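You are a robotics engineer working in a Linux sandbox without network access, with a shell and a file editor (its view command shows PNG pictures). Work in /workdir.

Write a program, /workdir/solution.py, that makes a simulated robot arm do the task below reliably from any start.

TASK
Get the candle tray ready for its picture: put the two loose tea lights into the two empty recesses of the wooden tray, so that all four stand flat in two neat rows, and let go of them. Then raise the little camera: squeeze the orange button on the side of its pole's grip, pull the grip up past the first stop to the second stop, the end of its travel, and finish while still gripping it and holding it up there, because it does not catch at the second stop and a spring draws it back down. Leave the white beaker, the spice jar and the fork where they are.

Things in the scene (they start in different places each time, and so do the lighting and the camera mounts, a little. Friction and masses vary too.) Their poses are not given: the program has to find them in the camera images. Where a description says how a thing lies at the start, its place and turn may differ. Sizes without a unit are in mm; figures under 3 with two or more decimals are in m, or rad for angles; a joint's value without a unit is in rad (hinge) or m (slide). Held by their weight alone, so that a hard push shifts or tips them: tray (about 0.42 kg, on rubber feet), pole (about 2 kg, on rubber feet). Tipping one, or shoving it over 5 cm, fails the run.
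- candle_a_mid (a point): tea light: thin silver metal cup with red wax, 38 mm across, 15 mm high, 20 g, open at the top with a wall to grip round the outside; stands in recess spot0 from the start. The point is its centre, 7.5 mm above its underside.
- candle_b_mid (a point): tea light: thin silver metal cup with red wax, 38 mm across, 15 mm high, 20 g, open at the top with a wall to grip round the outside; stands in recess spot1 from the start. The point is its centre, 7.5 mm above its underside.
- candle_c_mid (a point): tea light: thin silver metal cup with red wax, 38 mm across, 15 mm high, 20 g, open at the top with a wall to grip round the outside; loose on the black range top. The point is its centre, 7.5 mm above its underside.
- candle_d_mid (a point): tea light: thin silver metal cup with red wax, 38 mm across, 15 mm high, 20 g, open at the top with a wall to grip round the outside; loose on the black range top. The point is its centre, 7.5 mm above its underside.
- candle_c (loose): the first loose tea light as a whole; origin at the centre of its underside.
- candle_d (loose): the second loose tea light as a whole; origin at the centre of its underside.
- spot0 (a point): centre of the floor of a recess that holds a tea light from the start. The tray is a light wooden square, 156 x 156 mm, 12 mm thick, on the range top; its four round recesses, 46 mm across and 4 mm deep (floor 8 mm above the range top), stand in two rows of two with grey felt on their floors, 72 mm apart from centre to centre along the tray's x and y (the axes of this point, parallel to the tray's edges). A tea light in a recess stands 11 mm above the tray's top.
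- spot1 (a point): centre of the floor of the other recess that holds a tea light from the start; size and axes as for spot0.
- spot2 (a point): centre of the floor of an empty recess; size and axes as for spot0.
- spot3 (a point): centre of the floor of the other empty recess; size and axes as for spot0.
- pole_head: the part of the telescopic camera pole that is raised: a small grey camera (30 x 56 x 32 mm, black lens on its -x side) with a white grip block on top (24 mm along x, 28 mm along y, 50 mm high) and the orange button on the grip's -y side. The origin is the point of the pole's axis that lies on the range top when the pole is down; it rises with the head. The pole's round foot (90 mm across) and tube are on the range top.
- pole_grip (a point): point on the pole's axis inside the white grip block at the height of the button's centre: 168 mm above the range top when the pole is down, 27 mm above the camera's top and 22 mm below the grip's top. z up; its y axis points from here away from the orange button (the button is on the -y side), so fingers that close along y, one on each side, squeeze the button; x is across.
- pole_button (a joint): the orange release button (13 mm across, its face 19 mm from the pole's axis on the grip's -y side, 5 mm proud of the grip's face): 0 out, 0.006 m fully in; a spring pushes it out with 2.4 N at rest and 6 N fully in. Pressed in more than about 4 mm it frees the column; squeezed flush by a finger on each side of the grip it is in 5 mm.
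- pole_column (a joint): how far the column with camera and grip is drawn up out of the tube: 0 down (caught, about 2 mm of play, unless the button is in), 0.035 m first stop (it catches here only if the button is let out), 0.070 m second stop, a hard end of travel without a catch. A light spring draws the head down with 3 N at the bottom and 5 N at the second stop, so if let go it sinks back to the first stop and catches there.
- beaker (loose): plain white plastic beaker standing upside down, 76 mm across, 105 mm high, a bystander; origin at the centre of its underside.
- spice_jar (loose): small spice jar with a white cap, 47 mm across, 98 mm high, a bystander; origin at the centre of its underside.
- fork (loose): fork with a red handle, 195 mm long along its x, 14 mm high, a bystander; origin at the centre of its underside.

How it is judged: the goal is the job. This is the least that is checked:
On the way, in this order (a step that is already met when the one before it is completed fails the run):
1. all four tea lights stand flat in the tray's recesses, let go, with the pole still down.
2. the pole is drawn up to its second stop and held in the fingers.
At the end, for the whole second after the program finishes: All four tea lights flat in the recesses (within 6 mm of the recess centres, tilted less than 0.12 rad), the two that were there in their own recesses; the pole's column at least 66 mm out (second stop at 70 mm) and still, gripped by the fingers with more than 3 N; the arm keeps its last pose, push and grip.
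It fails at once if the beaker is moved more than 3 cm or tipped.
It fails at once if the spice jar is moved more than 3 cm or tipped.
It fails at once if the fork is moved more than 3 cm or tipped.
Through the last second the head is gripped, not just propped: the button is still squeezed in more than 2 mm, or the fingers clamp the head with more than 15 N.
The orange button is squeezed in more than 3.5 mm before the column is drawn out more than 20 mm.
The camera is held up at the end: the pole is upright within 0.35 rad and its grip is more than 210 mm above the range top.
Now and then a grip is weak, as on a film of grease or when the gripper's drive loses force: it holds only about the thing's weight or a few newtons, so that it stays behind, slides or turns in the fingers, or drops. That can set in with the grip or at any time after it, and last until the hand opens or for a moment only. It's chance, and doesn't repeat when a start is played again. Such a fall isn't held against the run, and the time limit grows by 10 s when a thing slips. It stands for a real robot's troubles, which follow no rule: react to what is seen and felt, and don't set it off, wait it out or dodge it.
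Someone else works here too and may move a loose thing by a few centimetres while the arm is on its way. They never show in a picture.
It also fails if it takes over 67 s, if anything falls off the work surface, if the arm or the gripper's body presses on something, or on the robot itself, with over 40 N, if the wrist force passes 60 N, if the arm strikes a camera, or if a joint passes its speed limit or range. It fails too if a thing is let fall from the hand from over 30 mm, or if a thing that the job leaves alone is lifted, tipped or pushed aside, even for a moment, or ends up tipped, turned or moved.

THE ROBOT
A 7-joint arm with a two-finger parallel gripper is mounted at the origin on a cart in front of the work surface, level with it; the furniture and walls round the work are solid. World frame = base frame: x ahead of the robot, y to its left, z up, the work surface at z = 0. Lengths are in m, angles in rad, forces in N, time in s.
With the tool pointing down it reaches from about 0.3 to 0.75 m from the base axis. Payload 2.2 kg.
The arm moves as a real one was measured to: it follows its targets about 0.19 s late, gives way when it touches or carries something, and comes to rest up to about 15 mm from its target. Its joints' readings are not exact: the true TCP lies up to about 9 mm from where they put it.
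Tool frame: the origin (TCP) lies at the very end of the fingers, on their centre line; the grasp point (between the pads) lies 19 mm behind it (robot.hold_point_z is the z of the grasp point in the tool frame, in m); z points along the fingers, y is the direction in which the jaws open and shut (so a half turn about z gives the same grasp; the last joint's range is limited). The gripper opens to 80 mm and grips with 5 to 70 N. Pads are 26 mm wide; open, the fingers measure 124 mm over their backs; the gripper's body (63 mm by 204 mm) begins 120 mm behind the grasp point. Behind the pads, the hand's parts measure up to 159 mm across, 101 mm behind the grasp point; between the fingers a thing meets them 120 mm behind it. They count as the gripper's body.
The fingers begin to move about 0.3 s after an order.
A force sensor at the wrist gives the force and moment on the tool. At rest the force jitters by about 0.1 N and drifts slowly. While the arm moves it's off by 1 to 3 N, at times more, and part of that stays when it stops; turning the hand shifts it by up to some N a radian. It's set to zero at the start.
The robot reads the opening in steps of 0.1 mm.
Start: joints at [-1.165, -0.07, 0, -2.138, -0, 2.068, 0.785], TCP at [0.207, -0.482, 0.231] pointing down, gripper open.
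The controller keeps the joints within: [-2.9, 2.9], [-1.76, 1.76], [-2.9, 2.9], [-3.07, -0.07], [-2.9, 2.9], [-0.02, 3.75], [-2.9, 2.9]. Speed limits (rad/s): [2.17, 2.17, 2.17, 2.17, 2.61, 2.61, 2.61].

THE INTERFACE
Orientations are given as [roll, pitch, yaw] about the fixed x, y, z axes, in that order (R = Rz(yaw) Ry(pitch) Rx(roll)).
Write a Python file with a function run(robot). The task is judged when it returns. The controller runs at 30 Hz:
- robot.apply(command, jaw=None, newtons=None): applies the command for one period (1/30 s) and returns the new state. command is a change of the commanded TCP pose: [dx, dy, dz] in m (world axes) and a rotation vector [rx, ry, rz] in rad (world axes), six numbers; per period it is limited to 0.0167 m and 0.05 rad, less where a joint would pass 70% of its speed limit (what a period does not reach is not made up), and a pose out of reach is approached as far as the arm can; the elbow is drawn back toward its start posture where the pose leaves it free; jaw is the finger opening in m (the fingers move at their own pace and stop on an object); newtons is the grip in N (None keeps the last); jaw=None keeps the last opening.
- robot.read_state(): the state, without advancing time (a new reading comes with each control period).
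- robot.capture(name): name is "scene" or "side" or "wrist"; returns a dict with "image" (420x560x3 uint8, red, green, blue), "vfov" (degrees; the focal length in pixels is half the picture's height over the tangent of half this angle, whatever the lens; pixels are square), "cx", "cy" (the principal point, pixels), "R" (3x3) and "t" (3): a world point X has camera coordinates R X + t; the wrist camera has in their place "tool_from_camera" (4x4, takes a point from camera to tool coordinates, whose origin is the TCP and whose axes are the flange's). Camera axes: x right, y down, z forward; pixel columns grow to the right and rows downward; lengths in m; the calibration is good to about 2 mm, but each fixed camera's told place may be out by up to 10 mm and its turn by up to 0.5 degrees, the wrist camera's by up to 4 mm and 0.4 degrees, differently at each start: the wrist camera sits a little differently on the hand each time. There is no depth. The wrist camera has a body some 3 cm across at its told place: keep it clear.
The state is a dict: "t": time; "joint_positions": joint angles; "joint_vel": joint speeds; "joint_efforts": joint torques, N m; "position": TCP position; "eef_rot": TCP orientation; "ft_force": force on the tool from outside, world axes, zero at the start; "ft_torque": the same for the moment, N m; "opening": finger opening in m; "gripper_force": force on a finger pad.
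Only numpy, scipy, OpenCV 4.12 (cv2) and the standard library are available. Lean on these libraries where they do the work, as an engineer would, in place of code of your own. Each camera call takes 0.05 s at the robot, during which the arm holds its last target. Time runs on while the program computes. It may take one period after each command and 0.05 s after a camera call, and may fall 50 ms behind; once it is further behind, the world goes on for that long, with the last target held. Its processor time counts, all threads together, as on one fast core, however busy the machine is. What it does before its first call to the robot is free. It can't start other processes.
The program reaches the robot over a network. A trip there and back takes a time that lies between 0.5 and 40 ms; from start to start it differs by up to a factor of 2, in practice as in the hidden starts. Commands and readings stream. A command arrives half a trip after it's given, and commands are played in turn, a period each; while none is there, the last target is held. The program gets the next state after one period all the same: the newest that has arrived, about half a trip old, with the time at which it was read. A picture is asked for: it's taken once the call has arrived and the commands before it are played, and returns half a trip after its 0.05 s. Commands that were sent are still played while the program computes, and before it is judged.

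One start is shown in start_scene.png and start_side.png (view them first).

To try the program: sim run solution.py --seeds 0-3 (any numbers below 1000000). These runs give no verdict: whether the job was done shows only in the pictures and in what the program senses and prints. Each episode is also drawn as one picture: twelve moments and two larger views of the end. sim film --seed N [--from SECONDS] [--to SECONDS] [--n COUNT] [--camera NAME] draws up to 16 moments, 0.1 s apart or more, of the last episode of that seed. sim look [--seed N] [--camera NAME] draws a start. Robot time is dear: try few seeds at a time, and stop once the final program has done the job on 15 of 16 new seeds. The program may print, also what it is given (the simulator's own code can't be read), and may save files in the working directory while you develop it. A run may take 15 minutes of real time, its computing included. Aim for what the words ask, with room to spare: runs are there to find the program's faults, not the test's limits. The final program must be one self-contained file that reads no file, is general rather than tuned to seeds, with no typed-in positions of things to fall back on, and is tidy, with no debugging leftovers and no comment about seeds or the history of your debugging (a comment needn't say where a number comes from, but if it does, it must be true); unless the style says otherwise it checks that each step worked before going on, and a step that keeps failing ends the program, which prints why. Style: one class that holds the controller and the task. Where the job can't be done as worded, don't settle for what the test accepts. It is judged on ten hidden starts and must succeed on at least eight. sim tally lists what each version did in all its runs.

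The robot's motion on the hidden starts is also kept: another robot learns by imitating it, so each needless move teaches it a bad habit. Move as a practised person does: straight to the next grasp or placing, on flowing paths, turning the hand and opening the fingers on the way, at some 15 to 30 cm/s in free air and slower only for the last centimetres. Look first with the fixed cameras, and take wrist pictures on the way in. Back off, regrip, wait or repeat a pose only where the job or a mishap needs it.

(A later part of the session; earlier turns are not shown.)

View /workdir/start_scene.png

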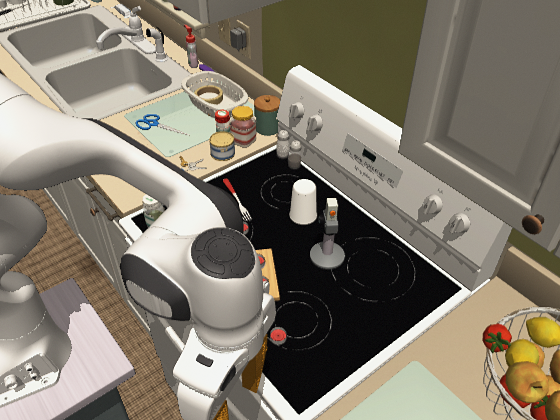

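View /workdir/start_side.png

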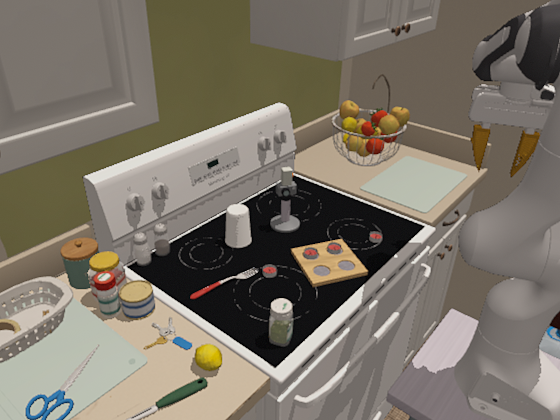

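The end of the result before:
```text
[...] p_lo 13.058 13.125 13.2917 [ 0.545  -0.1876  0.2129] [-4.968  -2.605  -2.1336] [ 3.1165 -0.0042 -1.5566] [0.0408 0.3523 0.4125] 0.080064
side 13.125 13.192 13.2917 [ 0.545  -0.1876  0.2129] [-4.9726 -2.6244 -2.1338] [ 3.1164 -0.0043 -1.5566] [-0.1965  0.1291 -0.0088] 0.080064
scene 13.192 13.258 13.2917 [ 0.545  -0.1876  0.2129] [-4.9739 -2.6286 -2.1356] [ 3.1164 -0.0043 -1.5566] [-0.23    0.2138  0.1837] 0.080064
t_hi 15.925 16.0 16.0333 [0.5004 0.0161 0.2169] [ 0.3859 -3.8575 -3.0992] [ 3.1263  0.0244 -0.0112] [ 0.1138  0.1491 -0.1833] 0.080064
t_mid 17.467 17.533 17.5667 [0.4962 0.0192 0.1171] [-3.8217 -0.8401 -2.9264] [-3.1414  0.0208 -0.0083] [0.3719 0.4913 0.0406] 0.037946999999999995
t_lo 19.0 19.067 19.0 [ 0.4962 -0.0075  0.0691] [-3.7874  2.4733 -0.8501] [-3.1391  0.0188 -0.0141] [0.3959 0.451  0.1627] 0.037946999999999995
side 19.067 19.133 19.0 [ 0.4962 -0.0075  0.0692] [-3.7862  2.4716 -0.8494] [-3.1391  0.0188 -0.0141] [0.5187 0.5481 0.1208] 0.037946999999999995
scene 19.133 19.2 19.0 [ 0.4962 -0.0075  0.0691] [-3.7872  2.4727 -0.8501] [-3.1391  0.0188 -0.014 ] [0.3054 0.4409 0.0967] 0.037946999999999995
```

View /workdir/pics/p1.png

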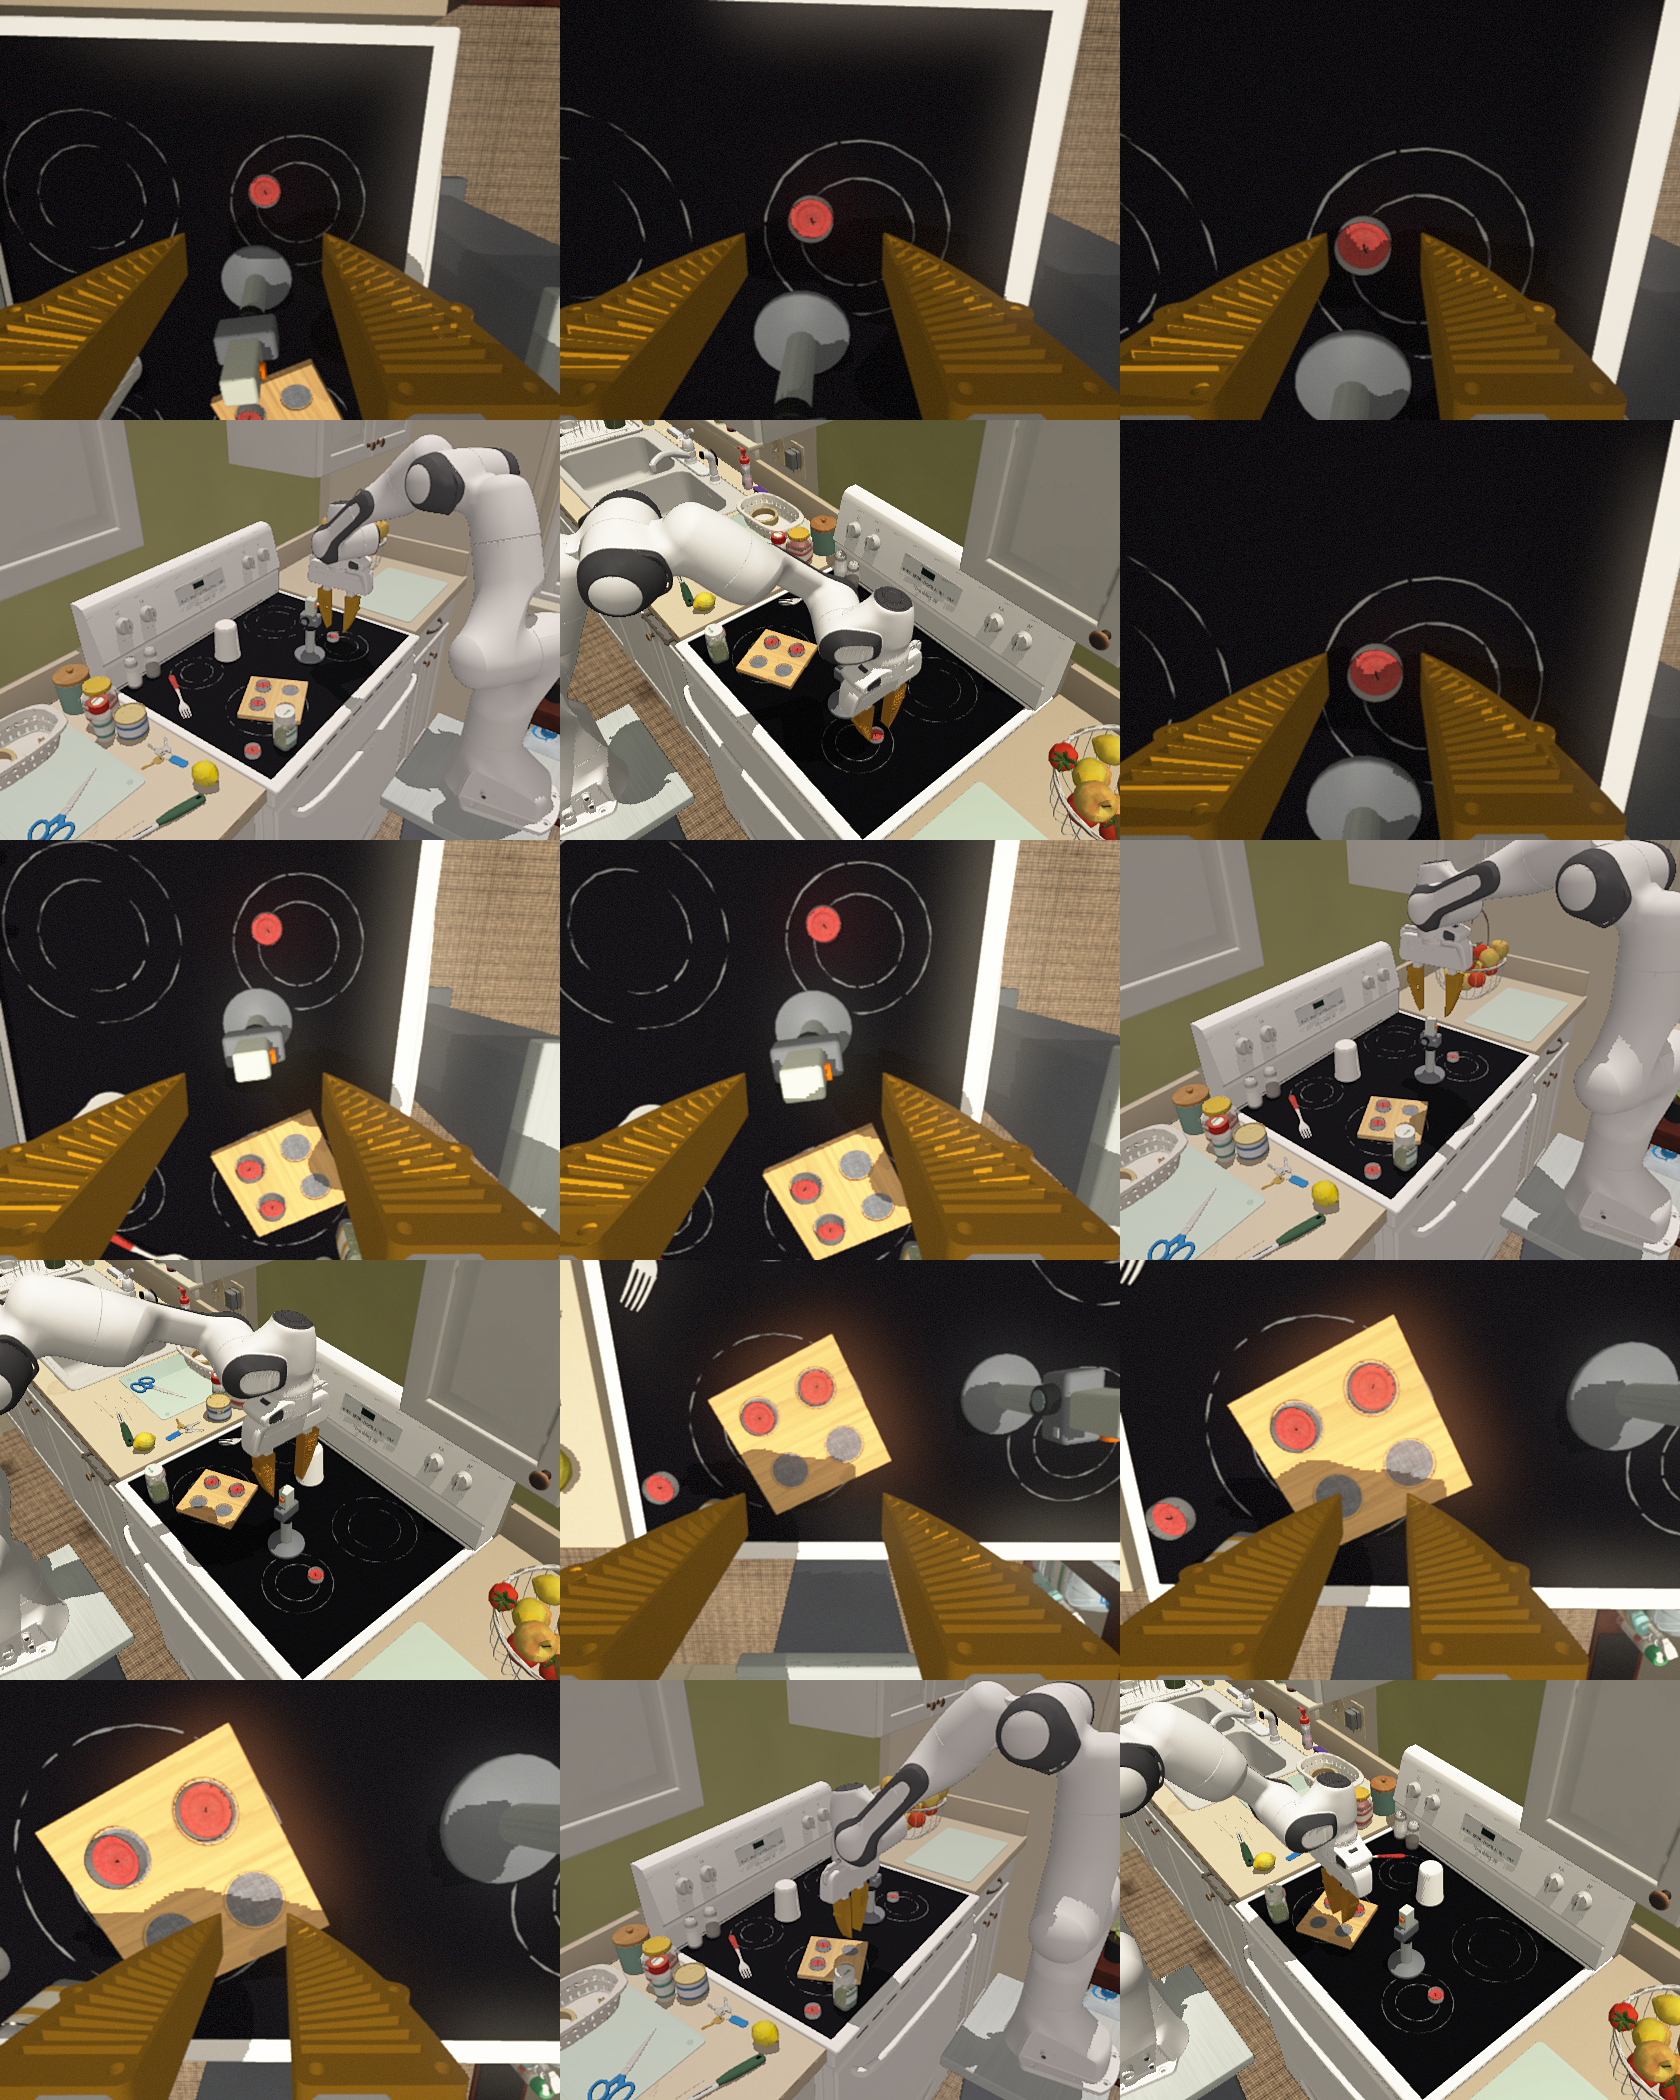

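```bash
cd /workdir; cat > dev/view3.py <<'E'
import pickle,cv2,numpy as np
np.set_printoptions(precision=4,suppress=True,linewidth=200)
log,pics=pickle.load(open('data/probe1.pkl','rb'))
P={p['tag']:p for p in pics}
def z(tag,x,y,h=60): return cv2.resize(P[tag]['c']['image'][y-h:y+h,x-h:x+h,::-1],(600,600),interpolation=cv2.INTER_CUBIC)
T=[z('c_mid',250,220),z('c_y',255,250),z('p_lo',248,220),z('p_hi',255,200),z('t_lo',250,220),z('t_lo',120,180)]
cv2.imwrite('pics/p1z.png',np.vstack([np.hstack(T[i:i+3]) for i in range(0,len(T),3)]))
# straightness of the range's front edge
im=P['t_mid']['c']['image'].astype(float).mean(2)
im=P['c_hi']['c']['image'].astype(float).mean(2)
xs=np.arange(5,425,10);ys=[]
for x in xs:
    col=im[25:60,x-2:x+3].mean(1);g=-np.diff(col);k=g.argmax();w=np.clip(g[k-2:k+3],0,None);ys.append(25.5+k+(w*np.arange(-2,3)).sum()/w.sum())
ys=np.array(ys);print(ys-np.polyval(np.polyfit(xs,ys,1),xs))
for c,j,s in log[:100:2]+log[135:330:3]: print(round(s['t'],3),c,(s['position']-c[:3])*1000,s['eef_rot'],s['opening'],s['ft_force'])
E
python3 dev/view3.py
```

View /workdir/pics/p1z.png

```text
[ 0.1028 -0.0152  0.0038  0.0561  0.1149 -0.0381 -0.036   0.0195  0.0696 -0.0756 -0.0164 -0.0012  0.0622 -0.1068 -0.0497 -0.0049  0.0611 -0.109  -0.0244 -0.0211  0.0652 -0.1141 -0.0541  0.042
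  0.0494 -0.1286 -0.0545  0.0315  0.0482 -0.0886 -0.0731  0.0488  0.0494 -0.065   0.0226  0.0464  0.0728 -0.0647  0.0326  0.0662  0.0963 -0.0205]
0.025 [ 0.2072 -0.4813  0.2298 -1.1654] [-0.3378 -0.175   0.0114] [-3.1416  0.0029 -1.165 ] 0.080481 [ 0.1085 -0.0105 -0.2577]
0.092 [ 0.2098 -0.4799  0.2297 -1.1686] [-2.9703 -1.5289  0.0873] [-3.1416  0.0029 -1.165 ] 0.080481 [ 0.0609 -0.1466 -0.0844]
0.158 [ 0.2149 -0.4773  0.2295 -1.1748] [-8.0405 -4.1383  0.2363] [-3.1416  0.0029 -1.165 ] 0.080481 [-0.0108  0.2529 -0.0708]
0.225 [ 0.2222 -0.4736  0.2293 -1.1837] [-15.1386  -7.8085   0.4496] [ 3.1416  0.0029 -1.1646] 0.080481 [-0.3272 -0.3334 -0.2388]
0.292 [ 0.2315 -0.4688  0.2291 -1.1951] [-23.0952 -11.9785   0.6867] [ 3.1415  0.003  -1.1661] 0.080481 [-0.779  -0.5332  0.0609]
0.358 [ 0.2427 -0.463   0.2287 -1.2087] [-30.6164 -15.9913   0.8764] [ 3.1411  0.0033 -1.1711] 0.080481 [-1.2353 -0.5729  0.0945]
0.425 [ 0.2555 -0.4564  0.2284 -1.2242] [-36.9723 -19.433    1.0123] [ 3.1405  0.0038 -1.1788] 0.080481 [-1.0881 -0.5688  0.628 ]
0.492 [ 0.2697 -0.4491  0.2279 -1.2415] [-41.9977 -22.142    1.1504] [ 3.1396  0.0043 -1.1888] 0.080481 [-1.2459 -0.1943  0.7262]
0.558 [ 0.2851 -0.4412  0.2275 -1.2603] [-45.8964 -24.1096   1.3667] [ 3.1385  0.0046 -1.2007] 0.080481 [0.1676 0.5944 1.2037]
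0.625 [ 0.3016 -0.4327  0.227  -1.2804] [-49.0055 -25.4056   1.6476] [ 3.1373  0.0047 -1.2144] 0.080481 [-0.9656  0.7112 -0.395 ]
0.692 [ 0.3188 -0.4238  0.2265 -1.3014] [-51.7634 -25.8954   1.7451] [ 3.1359  0.0051 -1.23  ] 0.080481 [-0.2642  0.0486 -1.102 ]
0.758 [ 0.3367 -0.4146  0.226  -1.3231] [-54.4653 -25.5553   1.5289] [ 3.1343  0.0059 -1.2472] 0.080481 [-0.2827  0.4859 -1.5398]
0.825 [ 0.355  -0.4052  0.2254 -1.3454] [-57.1527 -24.5365   1.0536] [ 3.1325  0.007  -1.266 ] 0.080481 [-0.8073 -0.2994 -0.4493]
0.892 [ 0.3734 -0.3957  0.2249 -1.3679] [-59.3797 -23.4649   0.7275] [ 3.1312  0.0075 -1.286 ] 0.080481 [-0.5019 -0.4922 -0.2159]
0.958 [ 0.3919 -0.3862  0.2243 -1.3904] [-60.8136 -22.6002   0.7122] [ 3.1306  0.007  -1.3072] 0.080481 [ 0.9062 -0.104  -1.0033]
1.025 [ 0.4102 -0.3768  0.2238 -1.4127] [-61.346  -21.8607   0.9112] [ 3.1312  0.006  -1.3291] 0.080481 [-1.0423 -0.2544 -0.1338]
1.092 [ 0.428  -0.3676  0.2233 -1.4344] [-60.9696 -21.0638   1.165 ] [ 3.133   0.0049 -1.3515] 0.080481 [-1.7176  0.8361  0.2497]
1.158 [ 0.4453 -0.3587  0.2228 -1.4554] [-59.7063 -20.051    1.3463] [ 3.1359  0.0042 -1.3743] 0.080481 [-1.5818 -0.8513 -1.6432]
1.225 [ 0.4617 -0.3503  0.2223 -1.4755] [-57.5748 -18.726    1.3988] [ 3.1398  0.0041 -1.397 ] 0.080481 [-1.061   0.1923  0.0822]
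1.292 [ 0.4772 -0.3423  0.2218 -1.4943] [-54.6076 -17.0679   1.3075] [-3.1387  0.0048 -1.4195] 0.080481 [-0.1794 -0.0479  1.5382]
1.358 [ 0.4914 -0.335   0.2214 -1.5116] [-51.0832 -15.433    1.085 ] [-3.1348  0.0049 -1.4408] 0.080481 [0.8486 0.1925 0.5563]
1.425 [ 0.5042 -0.3284  0.2211 -1.5271] [-47.0232 -13.9103   0.728 ] [-3.1317  0.0039 -1.4609] 0.080481 [ 2.285   0.9702 -0.7505]
1.492 [ 0.5153 -0.3227  0.2207 -1.5407] [-42.2494 -12.2988   0.2387] [-3.1288  0.0025 -1.4796] 0.080481 [-0.0411  0.7933  0.3378]
1.558 [ 0.5247 -0.3179  0.2205 -1.5521] [-36.8952 -10.3463  -0.3776] [-3.1264  0.0015 -1.4969] 0.080481 [-0.3179  0.3601  0.1144]
1.625 [ 0.532  -0.3141  0.2202 -1.561 ] [-31.2417  -7.8523  -1.0576] [-3.1255  0.0019 -1.5125] 0.080481 [-0.3394  1.2205 -0.8286]
1.692 [ 0.537  -0.3115  0.2201 -1.5672] [-25.0452  -4.9537  -1.7048] [-3.1255  0.0028 -1.5261] 0.080481 [-0.1136 -0.0487 -0.3362]
1.758 [ 0.5397 -0.3102  0.22   -1.5704] [-18.0814  -1.6313  -2.3015] [-3.1256  0.004  -1.5375] 0.080481 [-0.4902  0.1024 -0.1126]
1.825 [ 0.54   -0.31    0.22   -1.5708] [-10.6296   1.9291  -2.8637] [-3.1258  0.0054 -1.5464] 0.080481 [0.7137 0.9946 0.929 ]
1.892 [ 0.54   -0.31    0.22   -1.5708] [-4.8394  4.5873 -3.3528] [-3.1258  0.0069 -1.5525] 0.080481 [0.4278 0.3591 0.6697]
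1.958 [ 0.54   -0.31    0.22   -1.5708] [-1.1841  6.062  -3.7592] [-3.1258  0.0085 -1.5561] 0.080481 [ 0.5657  0.2697 -0.107 ]
2.025 [ 0.54   -0.31    0.22   -1.5708] [ 0.4808  6.2203 -4.0132] [-3.1261  0.0094 -1.5583] 0.080481 [ 0.1548  0.2937 -0.1649]
2.092 [ 0.54   -0.31    0.22   -1.5708] [ 0.735   5.3385 -4.0657] [-3.1266  0.0093 -1.5599] 0.080481 [ 0.1873  0.1914 -0.3403]
2.158 [ 0.54   -0.31    0.22   -1.5708] [ 0.3228  4.0855 -3.9381] [-3.1273  0.0087 -1.5618] 0.080481 [ 0.1047  0.0608 -0.4155]
2.225 [ 0.54   -0.31    0.22   -1.5708] [-0.1854  2.9657 -3.7412] [-3.1279  0.0077 -1.5636] 0.080481 [0.5851 0.2914 0.061 ]
2.292 [ 0.54   -0.31    0.22   -1.5708] [-0.5008  2.1976 -3.6152] [-3.1284  0.0068 -1.5647] 0.080481 [0.2963 0.2412 0.2875]
2.358 [ 0.54   -0.31    0.22   -1.5708] [-0.6341  1.7891 -3.5698] [-3.129   0.0058 -1.5652] 0.080481 [-0.1157  0.0004  0.2431]
2.425 [ 0.54   -0.31    0.22   -1.5708] [-0.6522  1.6376 -3.5906] [-3.1295  0.0049 -1.5652] 0.080481 [ 0.1111  0.0837 -0.2714]
2.492 [ 0.54   -0.31    0.22   -1.5708] [-0.6328  1.6089 -3.6492] [-3.13    0.0041 -1.565 ] 0.080481 [-0.1805  0.5001 -0.0886]
2.558 [ 0.54   -0.31    0.22   -1.5708] [-0.6151  1.5932 -3.7115] [-3.1306  0.0033 -1.5649] 0.080481 [-0.1788  0.5194 -0.2805]
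2.625 [ 0.54   -0.31    0.22   -1.5708] [-0.6249  1.5254 -3.7684] [-3.1312  0.0024 -1.5648] 0.080481 [-0.2213  0.4255 -0.1717]
2.758 [ 0.54   -0.31    0.2185 -1.5708] [-0.7204  1.231  -2.3247] [-3.1322  0.0009 -1.5649] 0.080481 [-0.3359  0.0823  0.1531]
2.825 [ 0.54   -0.31    0.2142 -1.5708] [-0.7635  1.1319  1.939 ] [-3.1325  0.0003 -1.565 ] 0.080481 [-0.0249  0.3072 -0.076 ]
2.892 [ 0.54   -0.31    0.2075 -1.5708] [-0.8672  1.0127  8.4298] [-3.133  -0.     -1.5651] 0.080481 [-0.3362  0.2439  0.2629]
3.025 [ 0.54   -0.31    0.199  -1.5708] [-1.5006  1.0181 14.0985] [-3.1375  0.0016 -1.5655] 0.080481 [ 0.119  -0.5265  0.5338]
3.092 [ 0.54   -0.31    0.1889 -1.5708] [-1.9938  1.3105 21.2433] [-3.1415  0.004  -1.5655] 0.080481 [-0.3286  0.2808 -0.1732]
3.158 [ 0.54   -0.31    0.1778 -1.5708] [-2.7918  1.7738 28.3765] [ 3.1364  0.0073 -1.5655] 0.080481 [ 0.3676 -0.3569  0.84  ]
3.3 [ 0.54   -0.31    0.166  -1.5708] [-3.08    2.054  24.9351] [ 3.132   0.0112 -1.5658] 0.080481 [-0.312   0.1378 -0.4158]
3.367 [ 0.54   -0.31    0.154  -1.5708] [-3.3396  2.4326 28.6905] [ 3.1295  0.0137 -1.5657] 0.080481 [-0.8397 -0.1593 -0.428 ]
3.433 [ 0.54   -0.31    0.1422 -1.5708] [-3.0657  2.4543 32.4408] [ 3.1293  0.0148 -1.5658] 0.080481 [ 0.2362 -0.1973  1.0965]
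3.567 [ 0.54   -0.31    0.1311 -1.5708] [-2.5986  2.5089 24.5545] [ 3.1311  0.0158 -1.5661] 0.080481 [-0.9855 -0.2908 -1.6472]
5.0 [ 0.54   -0.31    0.0857 -1.5708] [-3.3519  1.9214 12.5432] [ 3.1255  0.0126 -1.5663] 0.080481 [-0.3032 -0.3284  0.5927]
5.1 [ 0.54   -0.31    0.0745 -1.5708] [-3.2266  1.6324 21.5115] [ 3.1271  0.0109 -1.5664] 0.080064 [-0.0614  0.4831  0.5401]
5.2 [ 0.54   -0.31    0.0629 -1.5708] [-3.3231  1.6767 26.3876] [ 3.1284  0.0099 -1.5663] 0.072836 [-0.3533  0.1318  0.8856]
5.3 [ 0.54   -0.31    0.0529 -1.5708] [-3.6316  1.9938 25.6168] [ 3.1287  0.0102 -1.5663] 0.063106 [-0.3803 -0.6165  0.7354]
5.4 [ 0.54   -0.31    0.0464 -1.5708] [-3.9997  2.3565 19.488 ] [ 3.1279  0.0114 -1.5665] 0.056156 [-0.527  -0.6446 -0.6148]
5.5 [ 0.54   -0.31    0.045  -1.5708] [-4.2777  2.5905  9.24  ] [ 3.1266  0.0128 -1.5667] 0.055182999999999996 [-0.2252 -0.5537 -0.3581]
5.6 [ 0.54   -0.31    0.045  -1.5708] [-4.4505  2.6452  1.0235] [ 3.125   0.0138 -1.5668] 0.055043999999999996 [-0.2159  0.5077 -1.0603]
5.7 [ 0.54   -0.31    0.045  -1.5708] [-4.6803  2.6114 -2.4941] [ 3.1238  0.0139 -1.5669] 0.055043999999999996 [-0.196  -0.061  -0.7688]
5.8 [ 0.54   -0.31    0.045  -1.5708] [-4.5689  2.3875 -2.7079] [ 3.1239  0.0129 -1.5667] 0.055043999999999996 [ 0.0403 -0.0338  0.1174]
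5.9 [ 0.54   -0.31    0.045  -1.5708] [-4.4586  2.2443 -2.6908] [ 3.124   0.012  -1.5665] 0.055043999999999996 [-0.2106  0.1023  0.0936]
6.0 [ 0.54   -0.31    0.045  -1.5708] [-4.4636  2.1276 -2.7021] [ 3.1237  0.0112 -1.5663] 0.055043999999999996 [-0.6716 -0.2808  0.3082]
6.1 [ 0.54   -0.31    0.045  -1.5708] [-4.5164  1.9941 -2.7226] [ 3.1234  0.0105 -1.5662] 0.055043999999999996 [-0.3396  0.1444  0.4146]
6.408 [ 0.5407 -0.31    0.045  -1.5708] [-5.4083  1.7249 -2.7722] [ 3.1225  0.009  -1.5659] 0.055043999999999996 [-0.4356 -0.0802  0.1094]
6.508 [ 0.5438 -0.31    0.045  -1.5708] [-8.4292  1.7186 -2.7766] [ 3.1225  0.0089 -1.5658] 0.055043999999999996 [-0.0481 -0.0138  0.1512]
6.608 [ 0.5474 -0.31    0.045  -1.5708] [-11.8962   1.8811  -2.7339] [ 3.1224  0.0085 -1.5653] 0.055043999999999996 [-0.4362  0.0915 -0.2588]
6.708 [ 0.5498 -0.31    0.045  -1.5708] [-12.9721   2.2039  -2.0029] [ 3.1238  0.0072 -1.5635] 0.055043999999999996 [-0.9977 -0.6461  0.5166]
6.808 [ 0.55   -0.31    0.045  -1.5708] [-10.5521   2.4333  -0.5442] [ 3.1268  0.0049 -1.5609] 0.055043999999999996 [-0.1419  0.4441 -0.6571]
6.908 [ 0.55   -0.31    0.045  -1.5708] [-8.1076  2.5334  0.4731] [ 3.1293  0.0028 -1.5586] 0.055043999999999996 [-0.2994 -0.0142 -0.0366]
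7.008 [ 0.55   -0.31    0.045  -1.5708] [-7.0514  2.4893  0.6051] [ 3.13    0.0017 -1.5576] 0.055043999999999996 [ 0.0158 -0.1491  0.0671]
7.108 [ 0.55   -0.31    0.045  -1.5708] [-6.9799  2.2436  0.2854] [ 3.1295  0.0013 -1.5576] 0.055043999999999996 [-0.0745  0.4511  0.2095]
7.208 [ 0.55   -0.31    0.045  -1.5708] [-7.2052  1.9141 -0.0293] [ 3.1289  0.001  -1.558 ] 0.055043999999999996 [-0.2725 -0.2374 -0.0821]
7.308 [ 0.55   -0.31    0.045  -1.5708] [-7.382   1.6368 -0.167 ] [ 3.1285  0.0006 -1.5582] 0.055043999999999996 [-0.1819  0.0435  0.3188]
7.408 [ 0.55   -0.31    0.045  -1.5708] [-7.4473  1.4733 -0.169 ] [ 3.1282  0.0002 -1.5583] 0.055043999999999996 [-0.2058 -0.257   0.2096]
7.575 [ 0.55   -0.3108  0.045  -1.5708] [-7.4128  2.1922 -0.1349] [ 3.128  -0.0004 -1.5582] 0.055043999999999996 [-0.1465 -0.1083  0.0379]
7.675 [ 0.55   -0.3125  0.045  -1.5708] [-7.3799  3.8422 -0.1025] [ 3.128  -0.0006 -1.5584] 0.055043999999999996 [-0.1961 -0.0492  0.0508]
7.775 [ 0.55   -0.3142  0.045  -1.5708] [-7.3289  4.8999 -0.0075] [ 3.1283 -0.001  -1.5595] 0.055043999999999996 [-0.0669  0.0801  0.3388]
7.875 [ 0.55   -0.315   0.045  -1.5708] [-7.2526  4.2117  0.0931] [ 3.1288 -0.002  -1.5615] 0.055043999999999996 [-0.0368  0.2299 -0.1361]
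7.975 [ 0.55   -0.315   0.045  -1.5708] [-7.1493  2.5326  0.0924] [ 3.1293 -0.003  -1.5637] 0.055043999999999996 [ 0.18   -0.0016  0.1692]
8.075 [ 0.55   -0.315   0.045  -1.5708] [-7.0388  1.4841 -0.0468] [ 3.1296 -0.0034 -1.5652] 0.055043999999999996 [-0.2676  0.1182  0.2217]
8.175 [ 0.55   -0.315   0.045  -1.5708] [-6.9291  1.1794 -0.219 ] [ 3.1297 -0.0033 -1.5659] 0.055043999999999996 [-0.1275  0.2798  0.295 ]
8.275 [ 0.55   -0.315   0.045  -1.5708] [-6.8398  1.1986 -0.3131] [ 3.1298 -0.0031 -1.5662] 0.055043999999999996 [-0.3659  0.1491 -0.0382]
8.375 [ 0.55   -0.315   0.045  -1.5708] [-6.7875  1.258  -0.3225] [ 3.1298 -0.003  -1.5664] 0.055043999999999996 [-0.2653  0.1561  0.1902]
8.475 [ 0.55   -0.315   0.045  -1.5708] [-6.7389  1.302  -0.31  ] [ 3.1298 -0.003  -1.5666] 0.055043999999999996 [0.0134 0.0462 0.0213]
8.65 [ 0.55   -0.315   0.0455 -1.5708] [-6.6998  1.3293 -0.7929] [ 3.1298 -0.0031 -1.5669] 0.055043999999999996 [-0.1387  0.173   0.0283]
8.75 [ 0.55   -0.3148  0.0524 -1.5708] [-6.677   1.1687 -7.664 ] [ 3.1298 -0.0031 -1.5671] 0.055043999999999996 [-0.0618  0.1151  0.1376]
8.85 [ 0.55   -0.3145  0.0662 -1.5708] [ -5.9892   0.481  -20.9165] [ 3.1311 -0.0039 -1.5672] 0.055043999999999996 [-0.302   0.021  -0.2432]
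8.95 [ 0.55   -0.3141  0.0856 -1.5708] [ -3.116   -1.491  -37.3554] [ 3.1363 -0.0068 -1.5673] 0.055321999999999996 [-0.4493  0.1128 -1.3704]
9.05 [ 0.55   -0.3135  0.1089 -1.5708] [ -0.5682  -3.4196 -52.5809] [ 3.138  -0.0083 -1.5675] 0.062689 [ 0.7068 -0.1046 -2.0153]
9.15 [ 0.55   -0.3129  0.1347 -1.5708] [  1.1074  -4.8962 -62.3689] [ 3.1371 -0.0087 -1.5679] 0.072419 [ 0.0941  0.1528 -0.6424]
9.25 [ 0.55   -0.3123  0.1614 -1.5708] [  2.284   -5.9853 -65.7528] [ 3.1366 -0.0096 -1.5684] 0.078952 [ 1.0038  0.2676 -0.2368]
9.35 [ 0.55   -0.3117  0.1877 -1.5708] [  2.7815  -6.5033 -63.9877] [ 3.1369 -0.011  -1.5689] 0.079925 [-0.6345 -1.0933 -0.3843]
9.45 [ 0.55   -0.3111  0.212  -1.5708] [  2.5513  -6.4322 -58.733 ] [ 3.1377 -0.0125 -1.5694] 0.079925 [-0.8616  1.0558 -0.3372]
9.55 [ 0.55   -0.3106  0.2329 -1.5708] [  1.8294  -5.9601 -51.0604] [ 3.1385 -0.0139 -1.5698] 0.080064 [0.4898 0.9549 0.8292]
9.65 [ 0.55   -0.3103  0.2487 -1.5708] [  0.9914  -5.3333 -41.2751] [ 3.1393 -0.0151 -1.5701] 0.080064 [ 0.2138 -0.8012  0.3622]
9.75 [ 0.55   -0.31    0.2581 -1.5708] [  0.3477  -4.7391 -29.2254] [ 3.1402 -0.016  -1.5704] 0.080064 [-0.1692  0.1459  1.5295]
9.85 [ 0.55   -0.3095  0.26   -1.5708] [  0.0997  -4.7693 -15.1269] [ 3.1412 -0.0168 -1.5706] 0.080064 [-0.1577 -0.1824  1.5008]
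9.95 [ 0.55   -0.3026  0.26   -1.5708] [  0.3219 -11.5042  -5.7584] [-3.1409 -0.0174 -1.5707] 0.080064 [-0.3148 -0.08    0.7152]
10.117 [ 0.55   -0.2892  0.26   -1.5708] [  1.547  -21.6392  -3.5842] [ 3.1415 -0.0157 -1.5662] 0.080064 [-0.1238 -0.5261  0.2595]
10.217 [ 0.55   -0.2713  0.26   -1.5708] [  3.4407 -34.9054  -4.0375] [ 3.1403 -0.0146 -1.561 ] 0.080064 [ 0.3275 -1.3439  0.6747]
10.383 [ 0.55   -0.251   0.26   -1.5708] [  5.6728 -38.1004  -6.1234] [ 3.1339 -0.0104 -1.559 ] 0.080064 [ 0.6085 -0.1993 -0.0945]
10.55 [ 0.55   -0.2303  0.26   -1.5708] [  6.0487 -35.0424  -6.0827] [ 3.1275 -0.0068 -1.5585] 0.080064 [ 0.0267 -1.6864 -0.7963]
10.65 [ 0.55   -0.2114  0.26   -1.5708] [  5.6566 -37.5084  -5.2125] [ 3.1244 -0.0049 -1.5572] 0.080064 [ 0.2871 -0.0932 -0.4065]
10.817 [ 0.55   -0.1963  0.26   -1.5708] [  3.7707 -27.286   -3.8985] [ 3.1192 -0.0027 -1.5574] 0.080064 [-1.1258  1.5165 -0.1618]
10.917 [ 0.55   -0.187   0.26   -1.5708] [  2.4914 -23.8234  -3.3198] [ 3.1164 -0.0022 -1.5566] 0.080064 [0.3298 0.616  0.6537]
11.092 [ 0.55   -0.185   0.26   -1.5708] [ 0.5789 -9.539  -3.0489] [ 3.1136 -0.0023 -1.5568] 0.080064 [-0.6042 -0.0175  0.3212]
11.192 [ 0.55   -0.185   0.26   -1.5708] [-0.1819 -5.3365 -3.0354] [ 3.1134 -0.0028 -1.5568] 0.080064 [-0.3143  0.6149  0.4152]
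11.292 [ 0.55   -0.185   0.26   -1.5708] [-0.8512 -4.3222 -3.1479] [ 3.1135 -0.0031 -1.5572] 0.080064 [ 0.0825 -0.1242  0.1298]
11.392 [ 0.55   -0.185   0.26   -1.5708] [-1.0806 -4.2412 -3.3849] [ 3.1135 -0.0031 -1.5572] 0.080064 [ 0.178  -0.3369 -0.1162]
11.492 [ 0.55   -0.185   0.26   -1.5708] [-1.124  -4.2222 -3.5935] [ 3.1134 -0.0031 -1.5572] 0.080064 [-0.0307 -0.4086 -0.1454]
11.592 [ 0.55   -0.185   0.26   -1.5708] [-1.1421 -4.2154 -3.6706] [ 3.1134 -0.0031 -1.5572] 0.080064 [-0.182  -0.4308  0.0276]
11.692 [ 0.55   -0.185   0.26   -1.5708] [-1.136  -4.2117 -3.6748] [ 3.1134 -0.0031 -1.5572] 0.080064 [-0.0445 -0.1124 -0.0759]
11.858 [ 0.55   -0.185   0.2585 -1.5708] [-1.1276 -4.2062 -2.1298] [ 3.1134 -0.0031 -1.5572] 0.080064 [ 0.0317 -0.1272  0.0685]
11.958 [ 0.55   -0.185   0.2515 -1.5708] [-1.0836 -4.2113  4.7107] [ 3.1136 -0.0031 -1.5572] 0.080064 [ 0.0872 -0.2999  0.4274]
12.058 [ 0.55   -0.185   0.2412 -1.5708] [-0.8257 -4.1825 13.4139] [ 3.1153 -0.0037 -1.557 ] 0.080064 [0.2224 0.0231 0.8341]
12.158 [ 0.55   -0.185   0.2301 -1.5708] [-0.961  -4.0002 19.5715] [ 3.1176 -0.0045 -1.5567] 0.080064 [0.3012 0.2916 0.3977]
```

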